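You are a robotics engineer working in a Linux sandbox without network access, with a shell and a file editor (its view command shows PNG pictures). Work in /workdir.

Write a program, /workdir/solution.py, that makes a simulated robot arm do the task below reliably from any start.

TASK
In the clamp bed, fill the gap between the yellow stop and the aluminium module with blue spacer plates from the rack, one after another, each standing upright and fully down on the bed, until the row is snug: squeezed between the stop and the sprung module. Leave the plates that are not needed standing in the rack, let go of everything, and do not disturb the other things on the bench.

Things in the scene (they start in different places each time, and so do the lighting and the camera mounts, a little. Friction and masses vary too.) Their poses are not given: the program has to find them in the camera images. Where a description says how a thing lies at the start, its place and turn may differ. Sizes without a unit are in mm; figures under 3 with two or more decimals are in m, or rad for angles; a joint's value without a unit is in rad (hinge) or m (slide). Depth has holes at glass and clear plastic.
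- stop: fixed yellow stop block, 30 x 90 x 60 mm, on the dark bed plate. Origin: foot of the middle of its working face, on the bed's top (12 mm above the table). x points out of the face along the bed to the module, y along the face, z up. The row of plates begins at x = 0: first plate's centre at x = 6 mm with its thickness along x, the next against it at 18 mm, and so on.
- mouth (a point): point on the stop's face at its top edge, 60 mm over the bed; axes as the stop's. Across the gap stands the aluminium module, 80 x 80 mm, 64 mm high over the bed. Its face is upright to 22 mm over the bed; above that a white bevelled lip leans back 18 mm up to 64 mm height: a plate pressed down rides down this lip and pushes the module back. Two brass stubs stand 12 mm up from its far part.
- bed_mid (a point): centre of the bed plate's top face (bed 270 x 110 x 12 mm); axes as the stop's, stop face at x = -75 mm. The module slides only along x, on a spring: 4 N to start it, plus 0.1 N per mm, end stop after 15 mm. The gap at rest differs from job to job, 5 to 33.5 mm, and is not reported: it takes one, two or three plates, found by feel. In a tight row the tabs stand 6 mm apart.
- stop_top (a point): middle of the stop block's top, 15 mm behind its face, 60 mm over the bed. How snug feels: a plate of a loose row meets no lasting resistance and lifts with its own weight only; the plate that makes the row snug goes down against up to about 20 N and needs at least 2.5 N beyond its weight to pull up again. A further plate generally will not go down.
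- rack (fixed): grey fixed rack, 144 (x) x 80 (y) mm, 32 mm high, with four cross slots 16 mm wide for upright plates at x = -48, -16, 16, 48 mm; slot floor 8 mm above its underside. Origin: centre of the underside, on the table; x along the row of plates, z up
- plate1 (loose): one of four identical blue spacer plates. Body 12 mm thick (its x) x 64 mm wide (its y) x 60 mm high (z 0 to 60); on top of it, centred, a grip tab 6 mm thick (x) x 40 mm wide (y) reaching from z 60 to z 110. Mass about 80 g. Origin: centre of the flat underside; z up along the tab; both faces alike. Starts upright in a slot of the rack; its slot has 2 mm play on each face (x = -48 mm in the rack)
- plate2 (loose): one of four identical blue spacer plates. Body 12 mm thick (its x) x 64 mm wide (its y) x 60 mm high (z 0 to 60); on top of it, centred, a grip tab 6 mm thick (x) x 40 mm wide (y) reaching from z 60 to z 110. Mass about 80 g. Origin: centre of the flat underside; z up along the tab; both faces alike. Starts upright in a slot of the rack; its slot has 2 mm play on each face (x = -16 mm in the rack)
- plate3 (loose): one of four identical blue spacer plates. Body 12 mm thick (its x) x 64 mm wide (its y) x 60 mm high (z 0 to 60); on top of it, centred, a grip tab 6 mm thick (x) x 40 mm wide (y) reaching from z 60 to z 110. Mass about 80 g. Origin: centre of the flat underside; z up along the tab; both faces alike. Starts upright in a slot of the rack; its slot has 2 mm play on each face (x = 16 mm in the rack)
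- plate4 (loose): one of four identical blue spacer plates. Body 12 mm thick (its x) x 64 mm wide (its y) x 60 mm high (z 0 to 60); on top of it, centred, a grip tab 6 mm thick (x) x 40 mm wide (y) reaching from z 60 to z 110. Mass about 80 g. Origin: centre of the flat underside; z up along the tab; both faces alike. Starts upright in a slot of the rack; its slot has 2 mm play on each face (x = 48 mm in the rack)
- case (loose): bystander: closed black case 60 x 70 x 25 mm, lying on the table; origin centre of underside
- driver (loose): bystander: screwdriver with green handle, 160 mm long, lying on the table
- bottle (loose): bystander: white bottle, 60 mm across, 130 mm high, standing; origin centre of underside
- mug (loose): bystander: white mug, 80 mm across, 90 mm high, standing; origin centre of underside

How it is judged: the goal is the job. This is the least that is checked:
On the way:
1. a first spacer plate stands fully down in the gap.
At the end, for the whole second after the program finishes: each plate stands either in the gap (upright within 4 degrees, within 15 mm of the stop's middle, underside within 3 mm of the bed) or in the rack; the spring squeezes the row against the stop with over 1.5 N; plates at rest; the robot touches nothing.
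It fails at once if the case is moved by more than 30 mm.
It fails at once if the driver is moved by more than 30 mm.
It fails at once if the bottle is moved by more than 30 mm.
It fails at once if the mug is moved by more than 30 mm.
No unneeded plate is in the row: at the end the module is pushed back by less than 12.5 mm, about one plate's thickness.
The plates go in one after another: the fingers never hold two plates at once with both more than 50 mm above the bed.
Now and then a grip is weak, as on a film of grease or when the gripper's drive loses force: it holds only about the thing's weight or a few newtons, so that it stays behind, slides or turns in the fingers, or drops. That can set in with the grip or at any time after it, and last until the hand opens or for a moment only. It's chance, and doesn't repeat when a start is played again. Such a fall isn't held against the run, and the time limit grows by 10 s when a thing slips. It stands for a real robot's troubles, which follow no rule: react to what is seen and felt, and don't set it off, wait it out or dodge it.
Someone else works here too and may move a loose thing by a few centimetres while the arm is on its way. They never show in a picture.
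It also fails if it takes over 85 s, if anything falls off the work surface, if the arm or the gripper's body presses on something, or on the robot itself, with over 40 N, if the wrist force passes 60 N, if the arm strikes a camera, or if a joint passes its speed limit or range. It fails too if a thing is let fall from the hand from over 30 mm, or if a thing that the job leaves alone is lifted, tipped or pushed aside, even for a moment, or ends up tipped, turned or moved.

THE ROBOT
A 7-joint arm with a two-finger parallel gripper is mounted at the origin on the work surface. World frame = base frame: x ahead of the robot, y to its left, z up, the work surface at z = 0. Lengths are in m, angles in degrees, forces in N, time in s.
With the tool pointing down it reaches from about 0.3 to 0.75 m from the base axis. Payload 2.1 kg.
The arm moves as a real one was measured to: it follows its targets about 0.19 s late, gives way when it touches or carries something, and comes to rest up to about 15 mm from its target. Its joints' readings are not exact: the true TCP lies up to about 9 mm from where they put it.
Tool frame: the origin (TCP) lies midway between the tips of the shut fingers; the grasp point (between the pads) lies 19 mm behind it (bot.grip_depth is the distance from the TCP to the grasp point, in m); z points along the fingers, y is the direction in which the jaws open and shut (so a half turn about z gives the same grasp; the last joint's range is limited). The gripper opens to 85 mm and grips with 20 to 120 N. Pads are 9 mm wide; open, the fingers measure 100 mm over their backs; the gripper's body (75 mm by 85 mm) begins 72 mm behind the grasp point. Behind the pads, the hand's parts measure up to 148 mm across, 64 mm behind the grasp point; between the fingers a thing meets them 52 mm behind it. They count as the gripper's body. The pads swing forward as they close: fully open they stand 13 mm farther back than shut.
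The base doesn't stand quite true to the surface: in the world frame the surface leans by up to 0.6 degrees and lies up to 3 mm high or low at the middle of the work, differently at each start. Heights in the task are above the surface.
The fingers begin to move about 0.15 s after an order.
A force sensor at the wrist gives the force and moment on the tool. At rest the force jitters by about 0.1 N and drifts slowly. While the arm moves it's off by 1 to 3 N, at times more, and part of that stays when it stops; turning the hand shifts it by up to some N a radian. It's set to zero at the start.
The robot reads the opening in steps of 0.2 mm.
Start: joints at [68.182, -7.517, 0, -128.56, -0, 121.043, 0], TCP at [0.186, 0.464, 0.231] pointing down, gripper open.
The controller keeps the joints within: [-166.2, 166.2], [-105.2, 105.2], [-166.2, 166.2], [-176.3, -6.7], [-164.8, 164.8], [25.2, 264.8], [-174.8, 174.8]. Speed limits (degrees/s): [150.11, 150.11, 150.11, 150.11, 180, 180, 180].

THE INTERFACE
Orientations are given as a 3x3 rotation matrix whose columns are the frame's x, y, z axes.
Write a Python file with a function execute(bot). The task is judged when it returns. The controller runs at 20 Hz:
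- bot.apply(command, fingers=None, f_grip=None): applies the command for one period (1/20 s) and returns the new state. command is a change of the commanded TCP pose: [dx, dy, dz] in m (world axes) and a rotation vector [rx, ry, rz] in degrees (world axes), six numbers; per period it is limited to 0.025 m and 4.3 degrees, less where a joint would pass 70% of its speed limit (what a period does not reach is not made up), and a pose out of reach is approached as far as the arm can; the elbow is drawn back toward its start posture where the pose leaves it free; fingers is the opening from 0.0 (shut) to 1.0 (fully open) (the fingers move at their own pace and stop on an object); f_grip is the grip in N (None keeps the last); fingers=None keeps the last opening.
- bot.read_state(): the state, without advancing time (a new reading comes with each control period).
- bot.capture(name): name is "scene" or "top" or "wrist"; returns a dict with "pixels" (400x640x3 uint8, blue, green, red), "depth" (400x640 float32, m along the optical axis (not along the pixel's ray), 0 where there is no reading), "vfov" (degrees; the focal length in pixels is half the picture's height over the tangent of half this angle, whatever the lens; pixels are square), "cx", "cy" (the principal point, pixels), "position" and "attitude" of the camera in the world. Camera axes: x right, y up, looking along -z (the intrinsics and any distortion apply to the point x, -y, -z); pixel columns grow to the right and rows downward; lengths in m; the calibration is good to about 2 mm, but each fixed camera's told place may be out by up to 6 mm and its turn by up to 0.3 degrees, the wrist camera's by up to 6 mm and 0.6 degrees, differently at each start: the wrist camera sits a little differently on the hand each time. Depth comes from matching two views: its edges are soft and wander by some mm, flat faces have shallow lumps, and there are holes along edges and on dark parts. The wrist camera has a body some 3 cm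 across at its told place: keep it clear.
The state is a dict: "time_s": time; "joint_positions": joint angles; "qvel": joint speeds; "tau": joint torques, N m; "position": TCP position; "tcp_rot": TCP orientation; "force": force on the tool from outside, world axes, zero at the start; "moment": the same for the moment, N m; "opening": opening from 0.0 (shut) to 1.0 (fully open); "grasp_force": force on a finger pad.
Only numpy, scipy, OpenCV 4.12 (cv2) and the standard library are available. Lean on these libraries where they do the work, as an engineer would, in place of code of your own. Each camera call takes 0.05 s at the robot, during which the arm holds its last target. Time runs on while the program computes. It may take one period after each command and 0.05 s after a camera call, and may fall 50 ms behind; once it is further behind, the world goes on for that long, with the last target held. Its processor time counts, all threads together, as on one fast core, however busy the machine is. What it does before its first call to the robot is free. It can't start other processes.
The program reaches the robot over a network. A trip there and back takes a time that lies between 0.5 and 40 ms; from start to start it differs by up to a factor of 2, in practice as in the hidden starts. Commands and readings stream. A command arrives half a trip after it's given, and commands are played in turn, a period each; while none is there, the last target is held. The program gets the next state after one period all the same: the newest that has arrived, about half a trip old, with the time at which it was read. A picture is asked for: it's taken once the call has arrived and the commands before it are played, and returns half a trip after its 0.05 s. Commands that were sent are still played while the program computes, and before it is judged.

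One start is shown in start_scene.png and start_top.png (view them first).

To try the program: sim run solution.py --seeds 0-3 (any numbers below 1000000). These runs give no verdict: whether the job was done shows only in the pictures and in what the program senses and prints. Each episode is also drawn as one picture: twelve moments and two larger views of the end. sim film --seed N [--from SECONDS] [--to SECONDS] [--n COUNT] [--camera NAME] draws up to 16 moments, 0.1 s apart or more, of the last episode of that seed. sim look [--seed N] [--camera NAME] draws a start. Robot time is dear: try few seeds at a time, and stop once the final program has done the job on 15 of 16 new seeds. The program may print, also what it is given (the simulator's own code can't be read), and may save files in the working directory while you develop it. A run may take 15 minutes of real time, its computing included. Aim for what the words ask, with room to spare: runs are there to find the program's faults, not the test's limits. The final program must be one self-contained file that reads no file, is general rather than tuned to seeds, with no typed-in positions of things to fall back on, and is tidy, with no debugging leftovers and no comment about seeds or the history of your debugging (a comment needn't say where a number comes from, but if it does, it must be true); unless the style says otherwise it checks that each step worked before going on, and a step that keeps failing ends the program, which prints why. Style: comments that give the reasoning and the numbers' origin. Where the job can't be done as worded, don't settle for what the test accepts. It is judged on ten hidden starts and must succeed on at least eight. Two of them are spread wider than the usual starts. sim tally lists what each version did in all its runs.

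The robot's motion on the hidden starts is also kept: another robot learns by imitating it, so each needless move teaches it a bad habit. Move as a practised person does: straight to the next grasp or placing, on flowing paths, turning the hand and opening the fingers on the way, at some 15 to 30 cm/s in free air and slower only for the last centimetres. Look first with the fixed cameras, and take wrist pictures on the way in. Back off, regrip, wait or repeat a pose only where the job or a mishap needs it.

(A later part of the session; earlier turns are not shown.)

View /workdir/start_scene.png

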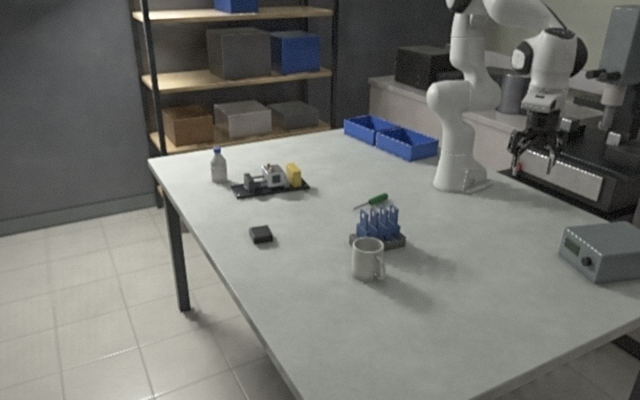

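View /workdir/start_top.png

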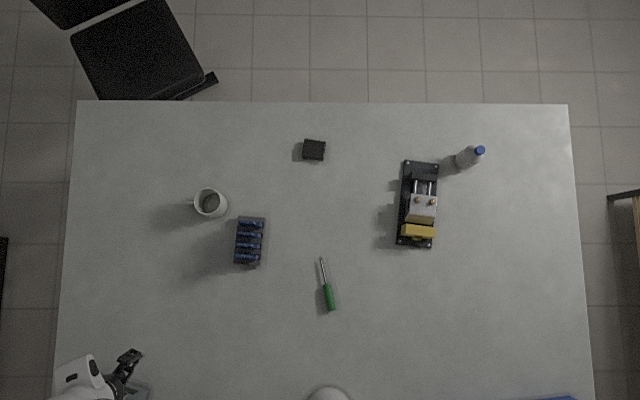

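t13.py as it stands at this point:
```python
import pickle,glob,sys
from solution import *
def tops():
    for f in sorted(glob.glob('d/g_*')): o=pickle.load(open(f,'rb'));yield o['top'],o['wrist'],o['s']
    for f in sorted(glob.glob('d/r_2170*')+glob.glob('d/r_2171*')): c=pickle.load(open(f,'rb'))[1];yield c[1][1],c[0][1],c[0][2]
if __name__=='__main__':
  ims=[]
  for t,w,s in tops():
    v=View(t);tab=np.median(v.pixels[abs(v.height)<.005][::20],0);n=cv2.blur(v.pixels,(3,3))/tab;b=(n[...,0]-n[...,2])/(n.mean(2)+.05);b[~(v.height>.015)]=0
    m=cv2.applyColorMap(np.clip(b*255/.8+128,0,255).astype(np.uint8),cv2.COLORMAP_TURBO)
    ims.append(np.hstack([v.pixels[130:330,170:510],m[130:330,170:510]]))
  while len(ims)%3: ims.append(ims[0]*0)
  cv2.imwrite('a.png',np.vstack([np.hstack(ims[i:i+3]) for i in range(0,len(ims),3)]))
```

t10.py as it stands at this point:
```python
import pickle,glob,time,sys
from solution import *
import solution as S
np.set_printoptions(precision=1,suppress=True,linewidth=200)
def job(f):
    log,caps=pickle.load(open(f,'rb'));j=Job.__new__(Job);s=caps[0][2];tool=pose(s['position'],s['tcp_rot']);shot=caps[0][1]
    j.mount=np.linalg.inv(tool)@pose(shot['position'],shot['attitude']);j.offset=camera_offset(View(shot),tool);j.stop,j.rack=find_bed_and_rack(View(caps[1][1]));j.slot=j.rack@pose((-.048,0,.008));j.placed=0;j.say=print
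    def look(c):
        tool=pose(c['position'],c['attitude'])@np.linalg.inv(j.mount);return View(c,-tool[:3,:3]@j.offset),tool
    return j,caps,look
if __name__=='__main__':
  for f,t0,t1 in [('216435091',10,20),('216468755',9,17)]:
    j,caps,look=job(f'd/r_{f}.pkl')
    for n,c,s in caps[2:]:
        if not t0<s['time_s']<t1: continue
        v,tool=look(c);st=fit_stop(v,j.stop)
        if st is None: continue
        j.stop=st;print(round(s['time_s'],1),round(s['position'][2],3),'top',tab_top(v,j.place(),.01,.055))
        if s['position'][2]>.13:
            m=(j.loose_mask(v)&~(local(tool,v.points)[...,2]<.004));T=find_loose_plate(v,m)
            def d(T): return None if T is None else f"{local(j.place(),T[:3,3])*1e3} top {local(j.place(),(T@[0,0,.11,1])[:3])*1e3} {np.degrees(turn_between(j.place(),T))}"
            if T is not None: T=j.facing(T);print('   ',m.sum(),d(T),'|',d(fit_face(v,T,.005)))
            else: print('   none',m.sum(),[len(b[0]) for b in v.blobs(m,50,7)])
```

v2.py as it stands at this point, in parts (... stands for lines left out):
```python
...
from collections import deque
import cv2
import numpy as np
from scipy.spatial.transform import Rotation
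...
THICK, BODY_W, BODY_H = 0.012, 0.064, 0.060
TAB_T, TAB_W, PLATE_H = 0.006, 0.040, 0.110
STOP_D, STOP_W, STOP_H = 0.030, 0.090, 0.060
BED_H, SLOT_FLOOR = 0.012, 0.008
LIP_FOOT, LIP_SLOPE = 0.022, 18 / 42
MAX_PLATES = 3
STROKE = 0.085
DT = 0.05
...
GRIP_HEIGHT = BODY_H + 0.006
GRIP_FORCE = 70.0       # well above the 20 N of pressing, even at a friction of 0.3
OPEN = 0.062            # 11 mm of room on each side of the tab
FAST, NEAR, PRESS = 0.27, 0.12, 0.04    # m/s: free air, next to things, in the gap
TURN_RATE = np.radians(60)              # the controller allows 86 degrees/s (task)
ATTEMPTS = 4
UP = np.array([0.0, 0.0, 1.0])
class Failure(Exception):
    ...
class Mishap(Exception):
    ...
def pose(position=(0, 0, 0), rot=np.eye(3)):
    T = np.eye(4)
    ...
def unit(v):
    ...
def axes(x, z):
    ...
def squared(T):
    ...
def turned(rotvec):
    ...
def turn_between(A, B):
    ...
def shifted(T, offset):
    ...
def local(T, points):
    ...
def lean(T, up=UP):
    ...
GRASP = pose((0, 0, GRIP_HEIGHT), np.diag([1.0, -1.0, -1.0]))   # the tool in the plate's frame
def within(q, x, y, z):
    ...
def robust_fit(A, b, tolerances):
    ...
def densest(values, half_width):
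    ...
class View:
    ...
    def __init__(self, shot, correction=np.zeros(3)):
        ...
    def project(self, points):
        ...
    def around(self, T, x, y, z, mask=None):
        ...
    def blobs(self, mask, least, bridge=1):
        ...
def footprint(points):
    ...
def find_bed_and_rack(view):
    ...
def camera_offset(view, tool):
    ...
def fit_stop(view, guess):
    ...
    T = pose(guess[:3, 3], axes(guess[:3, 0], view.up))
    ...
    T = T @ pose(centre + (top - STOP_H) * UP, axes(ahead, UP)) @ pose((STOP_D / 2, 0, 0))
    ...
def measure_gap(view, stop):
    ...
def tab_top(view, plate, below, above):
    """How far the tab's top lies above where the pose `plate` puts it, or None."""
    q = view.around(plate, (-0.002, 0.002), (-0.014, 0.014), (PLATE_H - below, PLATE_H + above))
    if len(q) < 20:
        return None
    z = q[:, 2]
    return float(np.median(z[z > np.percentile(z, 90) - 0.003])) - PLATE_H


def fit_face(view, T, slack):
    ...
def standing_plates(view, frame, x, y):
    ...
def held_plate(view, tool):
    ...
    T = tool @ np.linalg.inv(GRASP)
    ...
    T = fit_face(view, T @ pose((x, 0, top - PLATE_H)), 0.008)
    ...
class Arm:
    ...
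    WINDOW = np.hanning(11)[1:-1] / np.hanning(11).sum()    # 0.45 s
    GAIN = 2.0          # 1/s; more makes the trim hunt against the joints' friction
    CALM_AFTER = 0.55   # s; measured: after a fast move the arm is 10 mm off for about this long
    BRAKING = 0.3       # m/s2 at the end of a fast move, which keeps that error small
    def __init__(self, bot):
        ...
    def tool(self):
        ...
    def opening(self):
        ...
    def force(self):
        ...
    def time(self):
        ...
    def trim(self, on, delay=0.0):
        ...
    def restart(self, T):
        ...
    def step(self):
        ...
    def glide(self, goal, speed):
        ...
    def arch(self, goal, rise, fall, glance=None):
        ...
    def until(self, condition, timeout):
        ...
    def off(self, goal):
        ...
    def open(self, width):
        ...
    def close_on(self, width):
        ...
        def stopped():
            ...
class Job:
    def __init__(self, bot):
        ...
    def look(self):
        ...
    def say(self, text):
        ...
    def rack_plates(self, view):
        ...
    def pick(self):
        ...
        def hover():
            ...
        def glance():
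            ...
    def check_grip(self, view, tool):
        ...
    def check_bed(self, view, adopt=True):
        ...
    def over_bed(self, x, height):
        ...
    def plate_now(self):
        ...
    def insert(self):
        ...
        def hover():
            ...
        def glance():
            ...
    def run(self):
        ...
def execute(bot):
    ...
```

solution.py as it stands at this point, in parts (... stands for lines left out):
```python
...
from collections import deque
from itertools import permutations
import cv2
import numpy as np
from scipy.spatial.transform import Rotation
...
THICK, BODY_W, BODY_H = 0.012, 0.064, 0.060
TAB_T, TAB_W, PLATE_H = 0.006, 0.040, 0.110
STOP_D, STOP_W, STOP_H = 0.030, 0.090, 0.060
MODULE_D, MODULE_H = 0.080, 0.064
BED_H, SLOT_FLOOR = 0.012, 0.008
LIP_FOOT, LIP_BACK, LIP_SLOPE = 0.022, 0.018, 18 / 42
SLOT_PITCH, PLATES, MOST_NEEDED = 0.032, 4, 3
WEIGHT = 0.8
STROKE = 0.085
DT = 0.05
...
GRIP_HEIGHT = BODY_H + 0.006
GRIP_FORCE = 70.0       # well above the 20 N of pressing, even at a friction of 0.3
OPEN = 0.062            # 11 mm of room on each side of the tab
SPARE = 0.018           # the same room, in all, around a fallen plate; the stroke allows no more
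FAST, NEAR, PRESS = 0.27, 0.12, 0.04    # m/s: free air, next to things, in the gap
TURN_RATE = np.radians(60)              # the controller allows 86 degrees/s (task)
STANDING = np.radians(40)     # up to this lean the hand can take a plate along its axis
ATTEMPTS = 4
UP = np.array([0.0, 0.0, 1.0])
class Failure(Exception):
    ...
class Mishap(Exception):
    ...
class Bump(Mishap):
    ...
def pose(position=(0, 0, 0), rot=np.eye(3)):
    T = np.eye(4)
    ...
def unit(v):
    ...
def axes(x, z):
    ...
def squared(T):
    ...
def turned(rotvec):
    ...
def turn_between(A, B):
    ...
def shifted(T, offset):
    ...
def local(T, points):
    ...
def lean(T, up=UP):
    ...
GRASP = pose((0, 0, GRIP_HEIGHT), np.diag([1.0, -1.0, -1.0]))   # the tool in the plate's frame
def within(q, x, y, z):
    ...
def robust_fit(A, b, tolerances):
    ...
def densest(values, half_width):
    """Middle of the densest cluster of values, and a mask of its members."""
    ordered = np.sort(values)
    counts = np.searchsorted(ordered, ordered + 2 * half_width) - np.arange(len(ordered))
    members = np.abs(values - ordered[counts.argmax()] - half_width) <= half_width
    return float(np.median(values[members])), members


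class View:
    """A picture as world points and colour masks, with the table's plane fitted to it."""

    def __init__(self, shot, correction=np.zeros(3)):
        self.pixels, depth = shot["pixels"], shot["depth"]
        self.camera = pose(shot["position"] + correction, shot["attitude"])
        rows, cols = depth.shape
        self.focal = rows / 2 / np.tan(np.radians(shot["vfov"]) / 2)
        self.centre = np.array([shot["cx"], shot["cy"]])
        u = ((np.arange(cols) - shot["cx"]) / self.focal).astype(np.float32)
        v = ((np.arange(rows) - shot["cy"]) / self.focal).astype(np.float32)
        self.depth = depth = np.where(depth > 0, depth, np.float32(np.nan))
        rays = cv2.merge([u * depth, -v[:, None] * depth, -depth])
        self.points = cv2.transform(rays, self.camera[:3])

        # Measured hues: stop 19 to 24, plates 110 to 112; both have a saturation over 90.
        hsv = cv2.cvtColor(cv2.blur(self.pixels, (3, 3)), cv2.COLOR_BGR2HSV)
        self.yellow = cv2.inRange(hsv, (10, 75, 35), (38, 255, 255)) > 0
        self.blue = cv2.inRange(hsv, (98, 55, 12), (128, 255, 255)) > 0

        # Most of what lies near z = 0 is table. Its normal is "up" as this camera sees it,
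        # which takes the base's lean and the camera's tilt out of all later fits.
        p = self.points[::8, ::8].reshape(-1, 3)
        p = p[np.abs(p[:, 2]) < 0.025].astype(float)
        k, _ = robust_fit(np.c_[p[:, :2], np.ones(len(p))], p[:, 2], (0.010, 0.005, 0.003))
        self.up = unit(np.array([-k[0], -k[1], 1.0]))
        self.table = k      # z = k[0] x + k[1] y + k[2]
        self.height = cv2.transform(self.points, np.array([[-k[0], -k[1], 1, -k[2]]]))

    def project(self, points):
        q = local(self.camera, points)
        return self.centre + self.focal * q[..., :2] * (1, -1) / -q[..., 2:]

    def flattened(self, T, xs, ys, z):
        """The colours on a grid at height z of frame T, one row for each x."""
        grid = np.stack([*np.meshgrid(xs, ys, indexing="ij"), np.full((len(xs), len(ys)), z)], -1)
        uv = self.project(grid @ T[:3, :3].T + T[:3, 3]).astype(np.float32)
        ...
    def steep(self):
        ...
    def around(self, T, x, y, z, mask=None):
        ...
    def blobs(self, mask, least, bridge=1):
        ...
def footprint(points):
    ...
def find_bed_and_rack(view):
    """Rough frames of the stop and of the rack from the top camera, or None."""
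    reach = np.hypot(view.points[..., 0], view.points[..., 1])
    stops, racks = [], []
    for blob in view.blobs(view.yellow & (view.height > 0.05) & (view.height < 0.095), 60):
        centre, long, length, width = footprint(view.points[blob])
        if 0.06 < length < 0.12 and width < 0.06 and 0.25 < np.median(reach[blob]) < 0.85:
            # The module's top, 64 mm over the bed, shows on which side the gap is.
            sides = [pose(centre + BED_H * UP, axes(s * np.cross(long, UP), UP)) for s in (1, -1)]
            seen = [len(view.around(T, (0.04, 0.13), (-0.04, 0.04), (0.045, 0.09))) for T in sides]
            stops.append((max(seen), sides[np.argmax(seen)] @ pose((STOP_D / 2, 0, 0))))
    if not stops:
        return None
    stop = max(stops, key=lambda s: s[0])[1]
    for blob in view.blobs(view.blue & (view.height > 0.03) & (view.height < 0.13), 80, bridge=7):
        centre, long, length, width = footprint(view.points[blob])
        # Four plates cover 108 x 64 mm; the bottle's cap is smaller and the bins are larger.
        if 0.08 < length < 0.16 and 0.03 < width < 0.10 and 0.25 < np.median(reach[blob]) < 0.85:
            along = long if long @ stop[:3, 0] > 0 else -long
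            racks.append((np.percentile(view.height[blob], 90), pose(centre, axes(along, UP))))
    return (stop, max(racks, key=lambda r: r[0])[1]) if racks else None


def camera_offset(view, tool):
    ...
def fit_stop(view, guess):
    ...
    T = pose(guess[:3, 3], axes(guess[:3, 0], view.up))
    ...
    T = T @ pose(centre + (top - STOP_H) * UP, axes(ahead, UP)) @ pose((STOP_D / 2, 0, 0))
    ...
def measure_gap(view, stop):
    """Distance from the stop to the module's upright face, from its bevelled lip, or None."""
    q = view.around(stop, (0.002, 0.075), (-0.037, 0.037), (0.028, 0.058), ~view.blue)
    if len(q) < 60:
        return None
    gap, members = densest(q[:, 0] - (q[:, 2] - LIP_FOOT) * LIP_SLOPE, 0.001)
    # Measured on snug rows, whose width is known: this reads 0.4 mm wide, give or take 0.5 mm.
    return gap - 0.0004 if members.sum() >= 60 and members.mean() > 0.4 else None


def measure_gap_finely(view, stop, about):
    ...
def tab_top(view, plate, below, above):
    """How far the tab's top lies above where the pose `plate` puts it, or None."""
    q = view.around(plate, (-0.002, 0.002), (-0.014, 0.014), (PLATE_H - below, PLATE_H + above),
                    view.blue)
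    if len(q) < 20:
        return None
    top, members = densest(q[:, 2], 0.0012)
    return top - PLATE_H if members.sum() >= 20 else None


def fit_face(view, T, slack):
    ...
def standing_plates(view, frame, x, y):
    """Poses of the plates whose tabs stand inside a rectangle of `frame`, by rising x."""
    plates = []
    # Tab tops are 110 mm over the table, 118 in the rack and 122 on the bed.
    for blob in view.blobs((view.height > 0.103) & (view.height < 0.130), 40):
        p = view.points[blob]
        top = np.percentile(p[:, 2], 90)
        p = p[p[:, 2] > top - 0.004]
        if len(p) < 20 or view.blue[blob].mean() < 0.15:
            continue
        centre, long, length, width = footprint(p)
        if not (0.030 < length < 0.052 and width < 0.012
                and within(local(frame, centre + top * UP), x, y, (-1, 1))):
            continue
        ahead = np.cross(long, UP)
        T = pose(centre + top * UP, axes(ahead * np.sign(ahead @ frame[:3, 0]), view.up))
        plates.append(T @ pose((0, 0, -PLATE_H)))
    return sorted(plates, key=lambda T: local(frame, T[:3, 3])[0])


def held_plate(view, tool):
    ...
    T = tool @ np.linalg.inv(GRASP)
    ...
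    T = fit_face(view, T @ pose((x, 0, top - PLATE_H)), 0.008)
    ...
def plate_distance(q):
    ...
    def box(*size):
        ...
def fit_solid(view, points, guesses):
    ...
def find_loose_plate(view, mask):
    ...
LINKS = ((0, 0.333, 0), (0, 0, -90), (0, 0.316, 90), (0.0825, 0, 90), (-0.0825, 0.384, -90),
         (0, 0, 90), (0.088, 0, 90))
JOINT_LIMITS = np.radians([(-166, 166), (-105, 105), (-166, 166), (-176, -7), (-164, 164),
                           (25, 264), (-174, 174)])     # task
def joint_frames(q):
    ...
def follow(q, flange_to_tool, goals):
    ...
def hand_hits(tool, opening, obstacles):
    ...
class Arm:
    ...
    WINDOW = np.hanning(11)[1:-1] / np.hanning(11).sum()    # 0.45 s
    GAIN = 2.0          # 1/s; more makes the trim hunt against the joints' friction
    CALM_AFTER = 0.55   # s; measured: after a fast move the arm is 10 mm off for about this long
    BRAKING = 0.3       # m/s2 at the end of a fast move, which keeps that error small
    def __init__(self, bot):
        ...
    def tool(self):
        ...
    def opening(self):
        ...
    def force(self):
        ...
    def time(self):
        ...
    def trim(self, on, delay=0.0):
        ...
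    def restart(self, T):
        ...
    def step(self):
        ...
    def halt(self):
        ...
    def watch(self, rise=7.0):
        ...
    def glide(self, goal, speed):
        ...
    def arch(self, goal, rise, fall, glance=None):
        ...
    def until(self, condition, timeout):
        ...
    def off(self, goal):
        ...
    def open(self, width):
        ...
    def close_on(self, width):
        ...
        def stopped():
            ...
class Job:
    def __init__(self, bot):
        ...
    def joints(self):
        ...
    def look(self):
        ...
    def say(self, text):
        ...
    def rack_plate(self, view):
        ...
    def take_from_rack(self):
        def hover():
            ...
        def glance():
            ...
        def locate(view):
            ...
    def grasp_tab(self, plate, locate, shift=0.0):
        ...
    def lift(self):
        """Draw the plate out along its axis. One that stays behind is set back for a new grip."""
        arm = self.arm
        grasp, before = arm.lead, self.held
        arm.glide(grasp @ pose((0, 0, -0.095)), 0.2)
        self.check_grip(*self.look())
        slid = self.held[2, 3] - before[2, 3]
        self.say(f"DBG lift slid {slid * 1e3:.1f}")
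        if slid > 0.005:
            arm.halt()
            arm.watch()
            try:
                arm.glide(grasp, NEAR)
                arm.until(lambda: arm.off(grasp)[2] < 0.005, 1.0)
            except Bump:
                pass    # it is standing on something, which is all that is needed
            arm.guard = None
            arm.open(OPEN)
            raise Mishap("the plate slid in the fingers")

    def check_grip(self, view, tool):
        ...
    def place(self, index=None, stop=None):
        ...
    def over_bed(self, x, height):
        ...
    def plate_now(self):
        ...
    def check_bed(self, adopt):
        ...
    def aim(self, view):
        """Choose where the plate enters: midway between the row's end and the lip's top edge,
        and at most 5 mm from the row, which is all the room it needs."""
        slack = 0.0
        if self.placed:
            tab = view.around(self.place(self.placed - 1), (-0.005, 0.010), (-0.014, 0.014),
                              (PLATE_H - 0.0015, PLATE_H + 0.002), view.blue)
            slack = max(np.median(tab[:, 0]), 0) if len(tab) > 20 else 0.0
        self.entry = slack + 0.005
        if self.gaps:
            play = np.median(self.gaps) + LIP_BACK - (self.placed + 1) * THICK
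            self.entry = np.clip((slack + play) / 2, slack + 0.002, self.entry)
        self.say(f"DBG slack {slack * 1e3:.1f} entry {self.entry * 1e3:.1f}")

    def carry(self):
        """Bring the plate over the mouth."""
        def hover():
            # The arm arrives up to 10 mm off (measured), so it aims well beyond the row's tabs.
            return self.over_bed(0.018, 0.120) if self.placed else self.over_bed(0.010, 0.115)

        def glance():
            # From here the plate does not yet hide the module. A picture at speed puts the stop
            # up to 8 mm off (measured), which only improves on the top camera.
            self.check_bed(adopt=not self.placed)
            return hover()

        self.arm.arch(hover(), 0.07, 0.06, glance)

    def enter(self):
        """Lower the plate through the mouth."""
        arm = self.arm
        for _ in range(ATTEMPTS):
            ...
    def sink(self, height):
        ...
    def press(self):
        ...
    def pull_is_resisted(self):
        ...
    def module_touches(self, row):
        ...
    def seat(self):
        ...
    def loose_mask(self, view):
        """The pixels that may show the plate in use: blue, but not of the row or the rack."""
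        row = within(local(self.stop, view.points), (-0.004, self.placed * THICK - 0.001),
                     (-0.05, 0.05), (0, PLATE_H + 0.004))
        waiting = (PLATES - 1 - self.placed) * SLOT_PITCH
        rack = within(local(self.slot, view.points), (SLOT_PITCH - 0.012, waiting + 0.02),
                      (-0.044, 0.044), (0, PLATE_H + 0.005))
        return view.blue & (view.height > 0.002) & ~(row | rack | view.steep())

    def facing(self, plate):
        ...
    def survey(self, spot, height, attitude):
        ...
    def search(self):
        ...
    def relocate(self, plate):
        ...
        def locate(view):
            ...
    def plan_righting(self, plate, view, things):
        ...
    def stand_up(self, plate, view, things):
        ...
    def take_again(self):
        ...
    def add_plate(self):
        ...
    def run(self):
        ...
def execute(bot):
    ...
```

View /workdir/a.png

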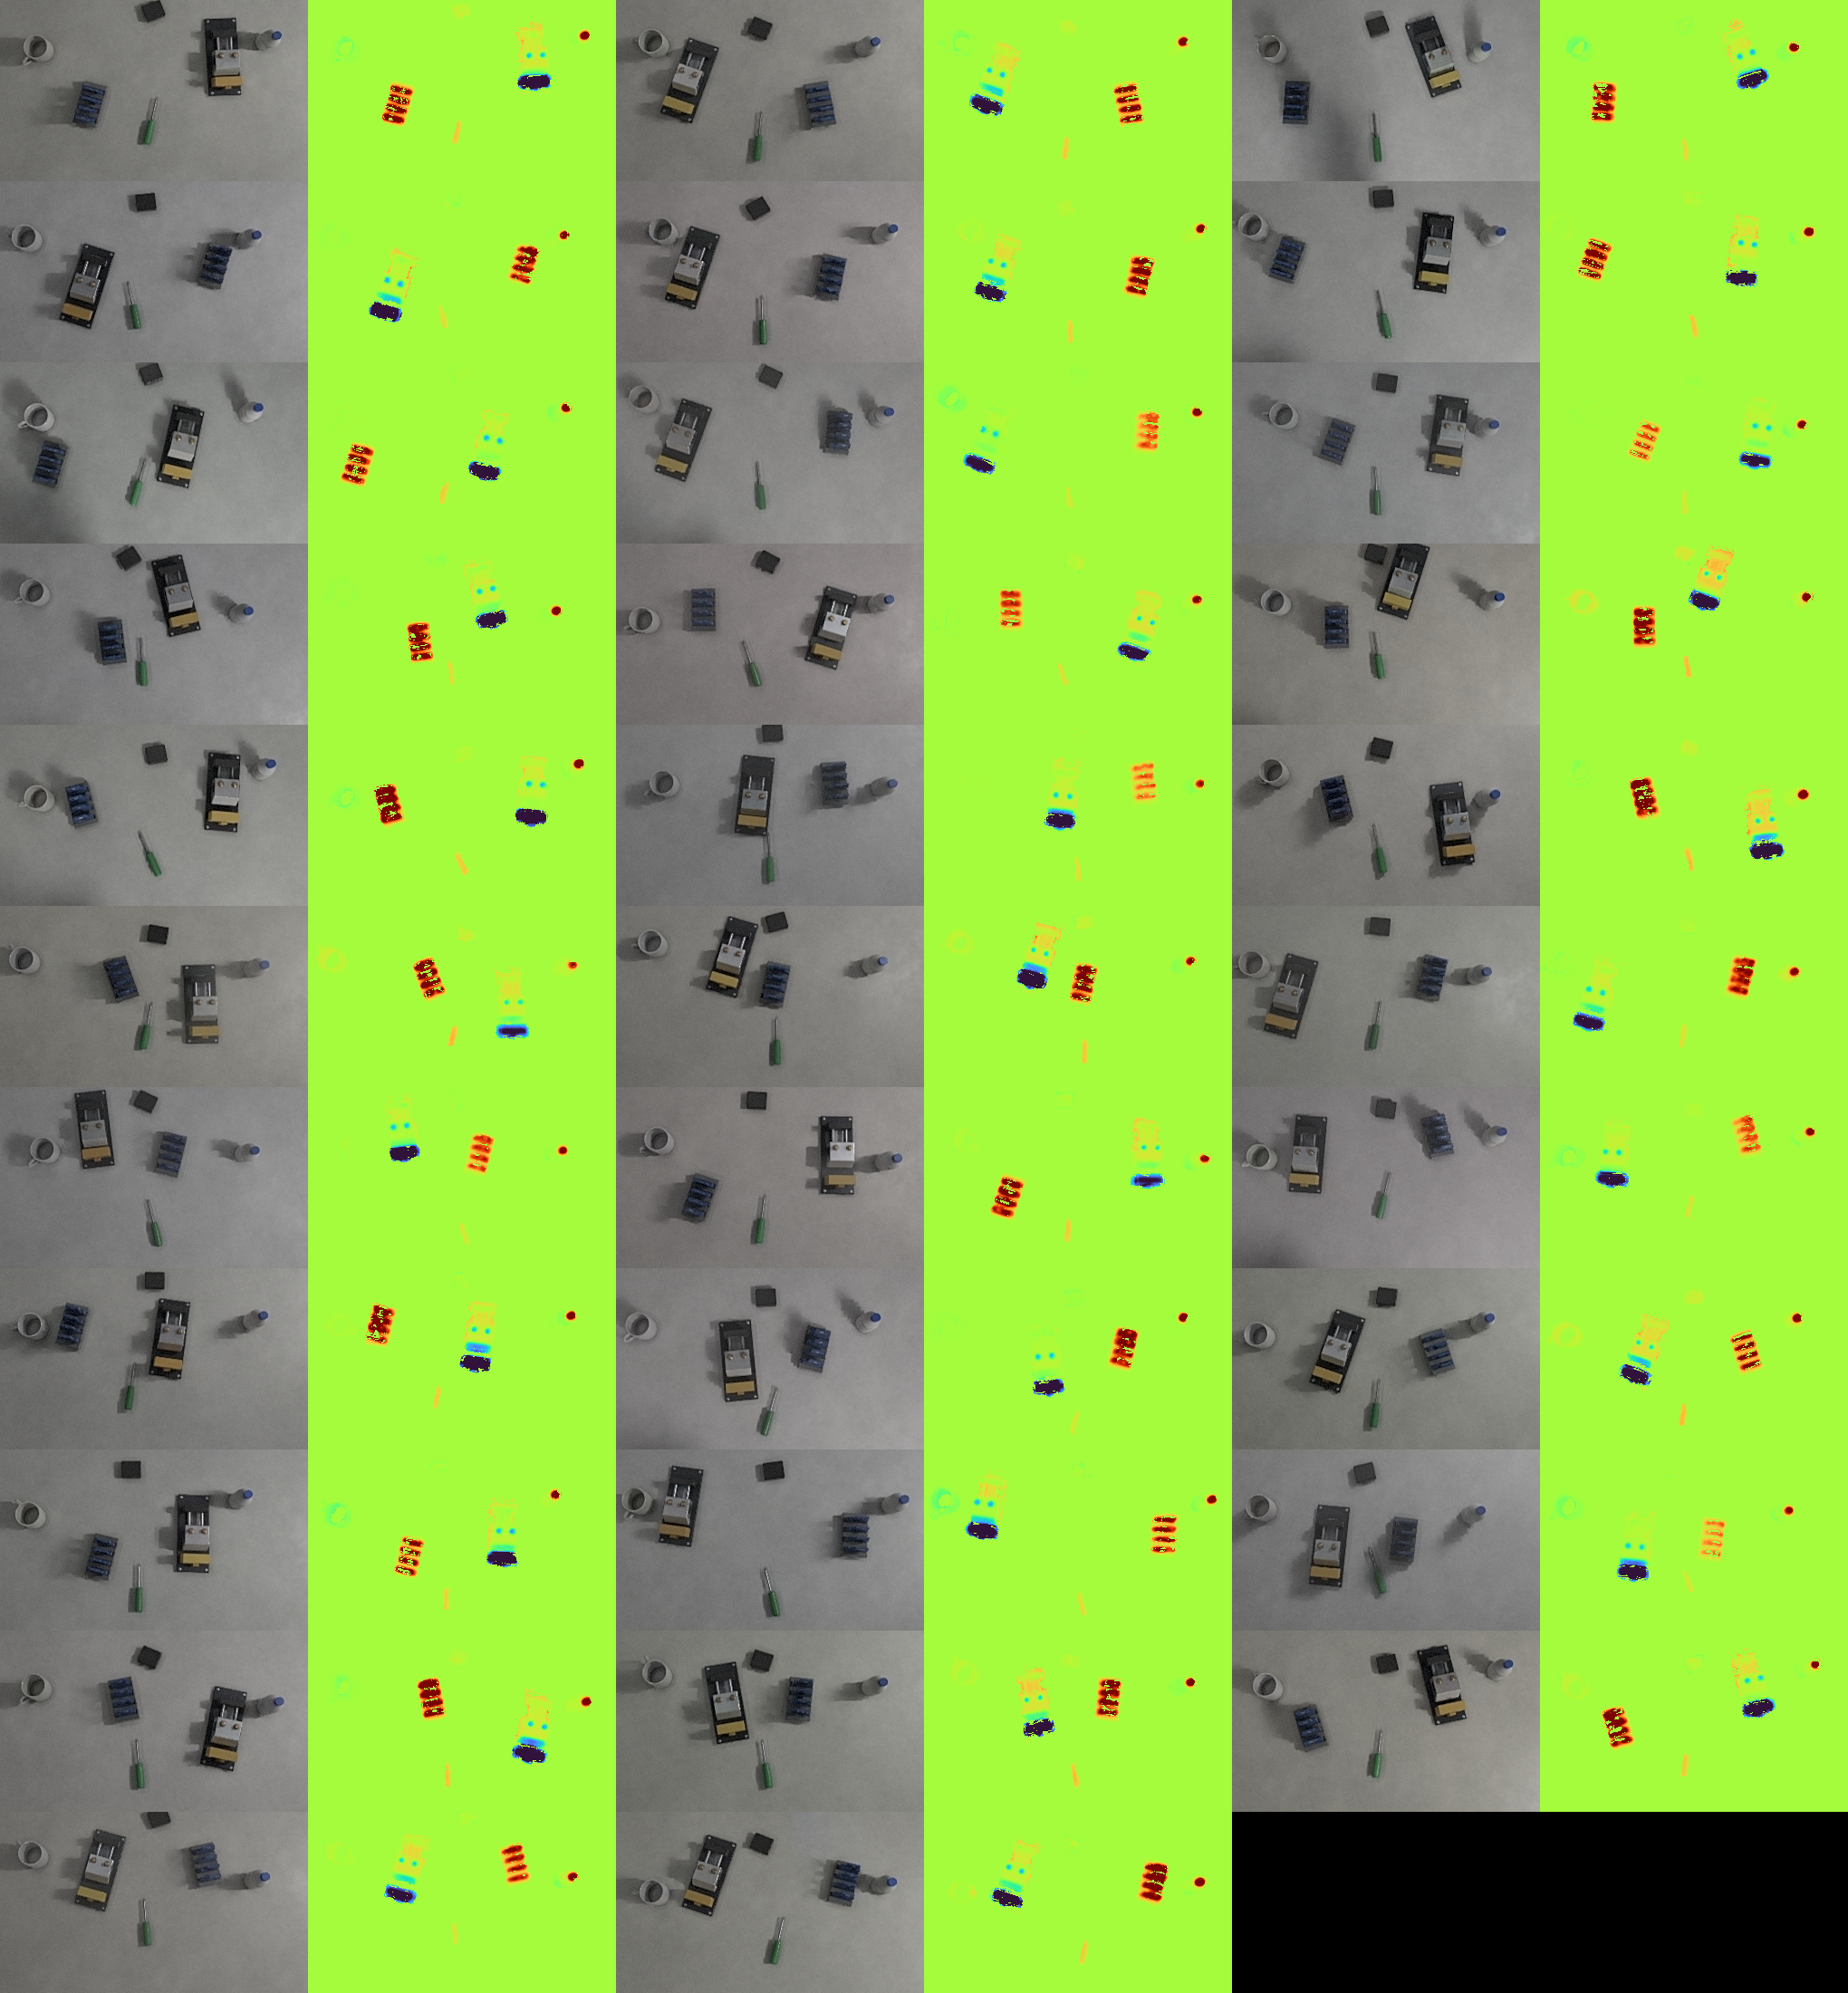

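```bash
cd /workdir; python3 - <<'E'
s=open('solution.py').read()
def rep(a,b):
    global s
    assert s.count(a)==1,a
    s=s.replace(a,b)
def between(a,b,new):
    global s
    i=s.index(a);j=s.index(b,i);s=s[:i]+new+s[j:]
between("        # Measured hues","        # Most of what lies","")
rep('''[[-k[0], -k[1], 1, -k[2]]]))
''','''[[-k[0], -k[1], 1, -k[2]]]))

        # Blue minus red, over brightness, with the grey table as white. Measured: the stop is
        # under -0.3 and the plates over 0.3, or over 0.15 in the top camera when it is hazy.
        grey = np.median(self.pixels[::8, ::8][np.abs(self.height[::8, ::8]) < 0.006], axis=0)
        b, g, r = (cv2.blur(channel, (3, 3)) / np.float32(level)
                   for channel, level in zip(cv2.split(self.pixels), grey))
        self.blueness = (b - r) / ((b + g + r) / 3 + 0.05)
        self.yellow = self.blueness < -0.28
''')
rep("as world points and colour masks","as world points and colours")
rep('''view.blobs(view.blue & (view.height > 0.03) & (view.height < 0.13), 80, bridge=7):''','''view.blobs((view.blueness > 0.15) & (view.height > 0.03) & (view.height < 0.13), 80, 6):''')
rep("racks.append((np.percentile(view.height[blob], 90), pose","racks.append((view.blueness[blob].sum(), pose")
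rep(", (0.028, 0.058), ~view.blue)",", (0.028, 0.058))")
rep("members.mean() > 0.4 else","members.mean() > 0.3 else")
rep(''', (PLATE_H - below, PLATE_H + above),
                    view.blue)''',''', (PLATE_H - below, PLATE_H + above))''')
rep("if len(p) < 20 or view.blue[blob].mean() < 0.15:","if len(p) < 20:")
rep("PLATE_H + 0.002), view.blue)","PLATE_H + 0.002))")
rep("return view.blue & (view.height","return (view.blueness > 0.25) & (view.height")
rep("arm.glide(grasp @ pose((0, 0, -0.095)), 0.2)","arm.glide(grasp @ pose((0, 0, -0.108)), 0.2)")
rep("self.arm.arch(hover(), 0.07, 0.06, glance)","self.arm.arch(hover(), 0.055, 0.06, glance)")
open('solution.py','w').write(s)
E
cat > t14.py <<'E'
from t13 import *
from t10 import job
import time
np.set_printoptions(precision=1,suppress=True,linewidth=200)
ims=[]
for t,w,s in tops():
    t0=time.time();v=View(t);r=find_bed_and_rack(v);dt=time.time()-t0
    print(r is not None and [(T[:2,3]*1e3,round(np.degrees(np.arctan2(T[1,0],T[0,0])))) for T in r],round(dt,3),camera_offset(View(w),pose(s['position'],s['tcp_rot']))*1e3)
    im=v.pixels.copy()
    for T,(x0,x1,y,z) in zip(r,[(-.06,.21,.055,0),(-.072,.072,.04,.032)]):
        o=np.array([[x0,-y,z],[x1,-y,z],[x1,y,z],[x0,y,z]]);cv2.polylines(im,[v.project(o@T[:3,:3].T+T[:3,3]).round().astype(np.int32)],True,(0,255,0))
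    ims.append(im[110:330,170:510])
while len(ims)%6: ims.append(ims[0]*0)
cv2.imwrite('a.png',np.vstack([np.hstack(ims[i:i+6]) for i in range(0,len(ims),6)]))
for f in sorted(glob.glob('d/r_2170*')+glob.glob('d/r_2164*')):
    j,caps,look=job(f);o=[]
    for n,c,s in caps[2:]:
        if n!='wrist': continue
        v,tool=look(c)
        if np.linalg.norm((s['position']-j.stop[:3,3])[:2])<.16:
            T=fit_stop(v,j.stop);g=T is not None and measure_gap(v,T)
            o.append((g and round(g*1e3,1),)+tuple(None if (x:=tab_top(v,j.place(k,T),.01,.055)) is None else round(x*1e3) for k in range(3)))
    print(o)
E
OMP_NUM_THREADS=1 python3 t14.py | sed 's/array//g;s/None/-/g'; OMP_NUM_THREADS=1 python3 t10.py | grep '|\|none'
```

View /workdir/a.png

```text
[(([ 560.4, -244.3]), 6), (([459.1, 209.7]), -13)] 0.047 [-1.7  0.3 -2.2]
[(([500.4, 264.8]), -18), (([ 486.2, -194.1]), 14)] 0.04 [ 1.9 -1.5 -1.5]
[(([ 573. , -206.7]), 17), (([494.2, 288.1]), -7)] 0.036 [ 0.9  4.6 -1. ]
[(([411.4, 215.2]), -15), (([ 561.4, -237.4]), -17)] 0.025 [ 3.1 -0.3  0.8]
[(([475.2, 276.2]), -15), (([ 522.2, -216.7]), -13)] 0.021 [-2.8  0.5  4.5]
[(([ 510.9, -183.6]), -4), (([566.4, 304. ]), -18)] 0.032 [-5.8 -1.   2.5]
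[(([ 481.8, -101. ]), -14), (([489.3, 317.7]), -15)] 0.028 [-2.6  1.1 -2.9]
[(([488.9, 314.4]), -24), (([ 592.5, -240.1]), -5)] 0.041 [-1.6  5.8 -3. ]
[(([ 511.4, -221. ]), -8), (([566.9, 148.3]), -23)] 0.029 [-1.4 -2.5 -2.2]
[(([ 572. , -122.2]), 12), (([480.2, 113.7]), 9)] 0.032 [ 1.3 -1.  -0.4]
[(([ 495.2, -215.7]), -19), (([621.9, 198. ]), 2)] 0.048 [-0.   3.6  0.4]
[(([632.7, -44.5]), -16), (([530.5, 161.2]), 2)] 0.029 [ 2.7 -0.6 -3.4]
[(([ 539.1, -239.3]), -5), (([575.6, 234.8]), 12)] 0.022 [ 2.8  1.3 -2.1]
[(([512. ,  57.1]), -5), (([ 628. , -216.9]), 3)] 0.023 [-4.5  1.4 -3.5]
[(([ 423.3, -235.6]), 3), (([585.6, 155.3]), 12)] 0.023 [ 0.2 -0.5  1.7]
[(([ 415.4, -202. ]), -1), (([577.2,  71.4]), 21)] 0.023 [-1.6  0.3 -2.4]
[(([577.9, 126. ]), -16), (([555.1, -44.1]), -11)] 0.021 [ 0.9 -0.  -4.7]
[(([481.5, 307.3]), -13), (([ 603.7, -188.4]), -14)] 0.021 [-3.3  0.3 -1.6]
[(([607.8, 181. ]), 5), (([596.7, -74.8]), -12)] 0.023 [ 3.6  1.5 -0.9]
[(([ 535.9, -226.3]), 2), (([457.3, 237.2]), -14)] 0.021 [-6.2  4.7  2. ]
[(([521.1, 250.7]), -6), (([ 641. , -207.8]), 11)] 0.023 [1.1 4.2 0.2]
[(([510.8, -60.2]), -9), (([621.7, 267. ]), -10)] 0.023 [-1.9 -3.2  2.3]
[(([455.8,  77.9]), 6), (([ 563.7, -173.9]), -15)] 0.035 [1.9 0.4 3.1]
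[(([496.9, 185.7]), -19), (([ 568. , -177.6]), 13)] 0.024 [-4.   3.2  2.4]
[(([ 500.1, -171.5]), -4), (([487.4, 138. ]), -10)] 0.036 [-4.3 -4.  -0.4]
[(([579.9, 313.6]), -9), (([ 538.5, -280.3]), -7)] 0.022 [ 1.4 -0.1 -2.8]
[(([443.8, 163.9]), -5), (([539.1, -94.7]), -10)] 0.035 [-1.4 -1.1 -4.8]
[(([ 439.3, -227.8]), -10), (([598.7,  97. ]), 13)] 0.03 [-1.6  1.9 -1.6]
[(([520. ,  93.3]), 12), (([ 608.1, -140.3]), -4)] 0.015 [ 0.4  2.4 -1.2]
[(([ 588.9, -235.4]), 10), (([524.3, 237. ]), 20)] 0.015 [-1.1 -2.1 -1.1]
[(([543.1, 166.4]), -16), (([ 641.2, -212. ]), 13)] 0.016 [1.9 4.1 3.1]
[(([553.7, 225.8]), -18), (([ 588.5, -261.8]), -13)] 0.014 [ 3.2 -1.3  2.1]
[(23.5, -, -, -), (23.0, -, -, -), (-, 0, -, -), (23.4, 0, -, -), (24.1, -1, -, -), (23.1, -1, -, -), (24.3, 0, 0, -), (23.8, 0, 0, -)]
[(19.9, -, -, -), (-, -, -, -), (-, 0, -, -), (-10.5, 51, -, -), (-10.2, 51, -6, -), (-9.8, 51, -, -), (19.6, -, -, -), (19.7, -, -, -), (-8.8, 0, -, -), (-, 48, -7, -), (20.1, -, -, -), (19.4, -, -, -), (-, 53, -3, -), (-, 54, -3, -), (19.6, -, -, -), (19.6, -, -, -), (-, 48, -4, -), (-, 49, -4, -)]
[(33.1, -, -, -), (-, -, -, -), (33.9, 0, -, -), (33.8, 0, -, -), (33.1, 0, -, -), (33.1, -1, -, -), (33.5, 0, -, -), (-12.4, 0, -, -), (33.8, 0, -, -), (33.4, -1, -, -), (32.7, 0, 28, -), (-, 0, 0, -), (33.3, 0, 0, -), (33.9, 0, 0, -), (33.9, 0, 0, -), (35.9, 0, 0, 0), (35.6, 0, 0, 0)]
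[]
[(17.4, -, -, -), (16.9, -, -, -), (-, 0, -, -), (17.6, 0, -, -), (16.6, -1, -, -), (17.0, 0, -, -), (-, 0, 0, -), (23.6, 0, 0, -)]
[(18.2, -, -, -), (18.1, -, -, -), (18.0, 53, -, -), (-, 0, -, -), (18.6, 0, -, -), (17.9, 0, -, -), (18.3, 0, -, -), (-, 0, 0, -), (23.9, 0, 0, -)]
[(17.7, -, -, -), (17.3, -, -, -), (17.7, 0, -, -), (17.6, 0, -, -), (17.8, -1, -, -), (17.4, -1, 54, -), (-, 0, 0, -), (24.8, 0, 0, -)]
[(31.5, -, -, -), (-, 33, -, -), (32.4, 0, -, -), (31.9, 0, -, -), (31.9, -1, -, -), (31.4, -1, -, -), (-, 0, 0, -), (32.0, 0, 0, -), (32.8, -1, -1, -), (31.6, 0, 0, -), (-, 0, 0, 0), (36.3, 0, 0, 0)]
    552 [ 5.6  1.9 -0. ] top [  5.6   1.9 110. ] [ 0.  -0.   1.4] | [ 4.5  1.9 -0. ] top [  5.6   1.9 110. ] [0.2 0.6 0.3]
    573 [ 5.8  2.6 -0. ] top [  5.7   2.6 110. ] [-0.  0.  1.] | [ 5.5  2.6 -0. ] top [  5.3   2.6 110. ] [-0.  -0.1  1.3]
    460 [ 6.3  1.3 -0.2] top [  6.3   1.3 109.8] [ 0.  -0.   0.2] | [ 5.   1.3 -0.2] top [  5.7   1.3 109.8] [0.1 0.4 0.8]
    536 [ 5.7 -2.5  0. ] top [  5.7  -2.5 110. ] [-0.   0.   1.2] | [ 5.3 -2.5  0. ] top [  5.4  -2.5 110. ] [0.  0.1 0.9]
    1366 [ 1.8 -0.7  0. ] top [  1.8  -0.8 110. ] [ 0.   0.  -0.1] | [-0.8 -0.7  0. ] top [  2.5  -0.7 110. ] [0.2 1.7 0.7]
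    661 [4.7 5.4 0.4] top [  4.7   5.4 110.4] [ 0.  -0.  -1.7] | [-0.3  5.5  0.4] top [  3.3   5.5 110.3] [0.3 1.9 2.2]
    1146 [ 1.7  0.6 -0.1] top [  1.7   0.5 109.9] [0.  0.  1.7] | [ 2.9  0.6 -0.1] top [  1.    0.5 109.9] [-0.1 -1.   2.4]
```

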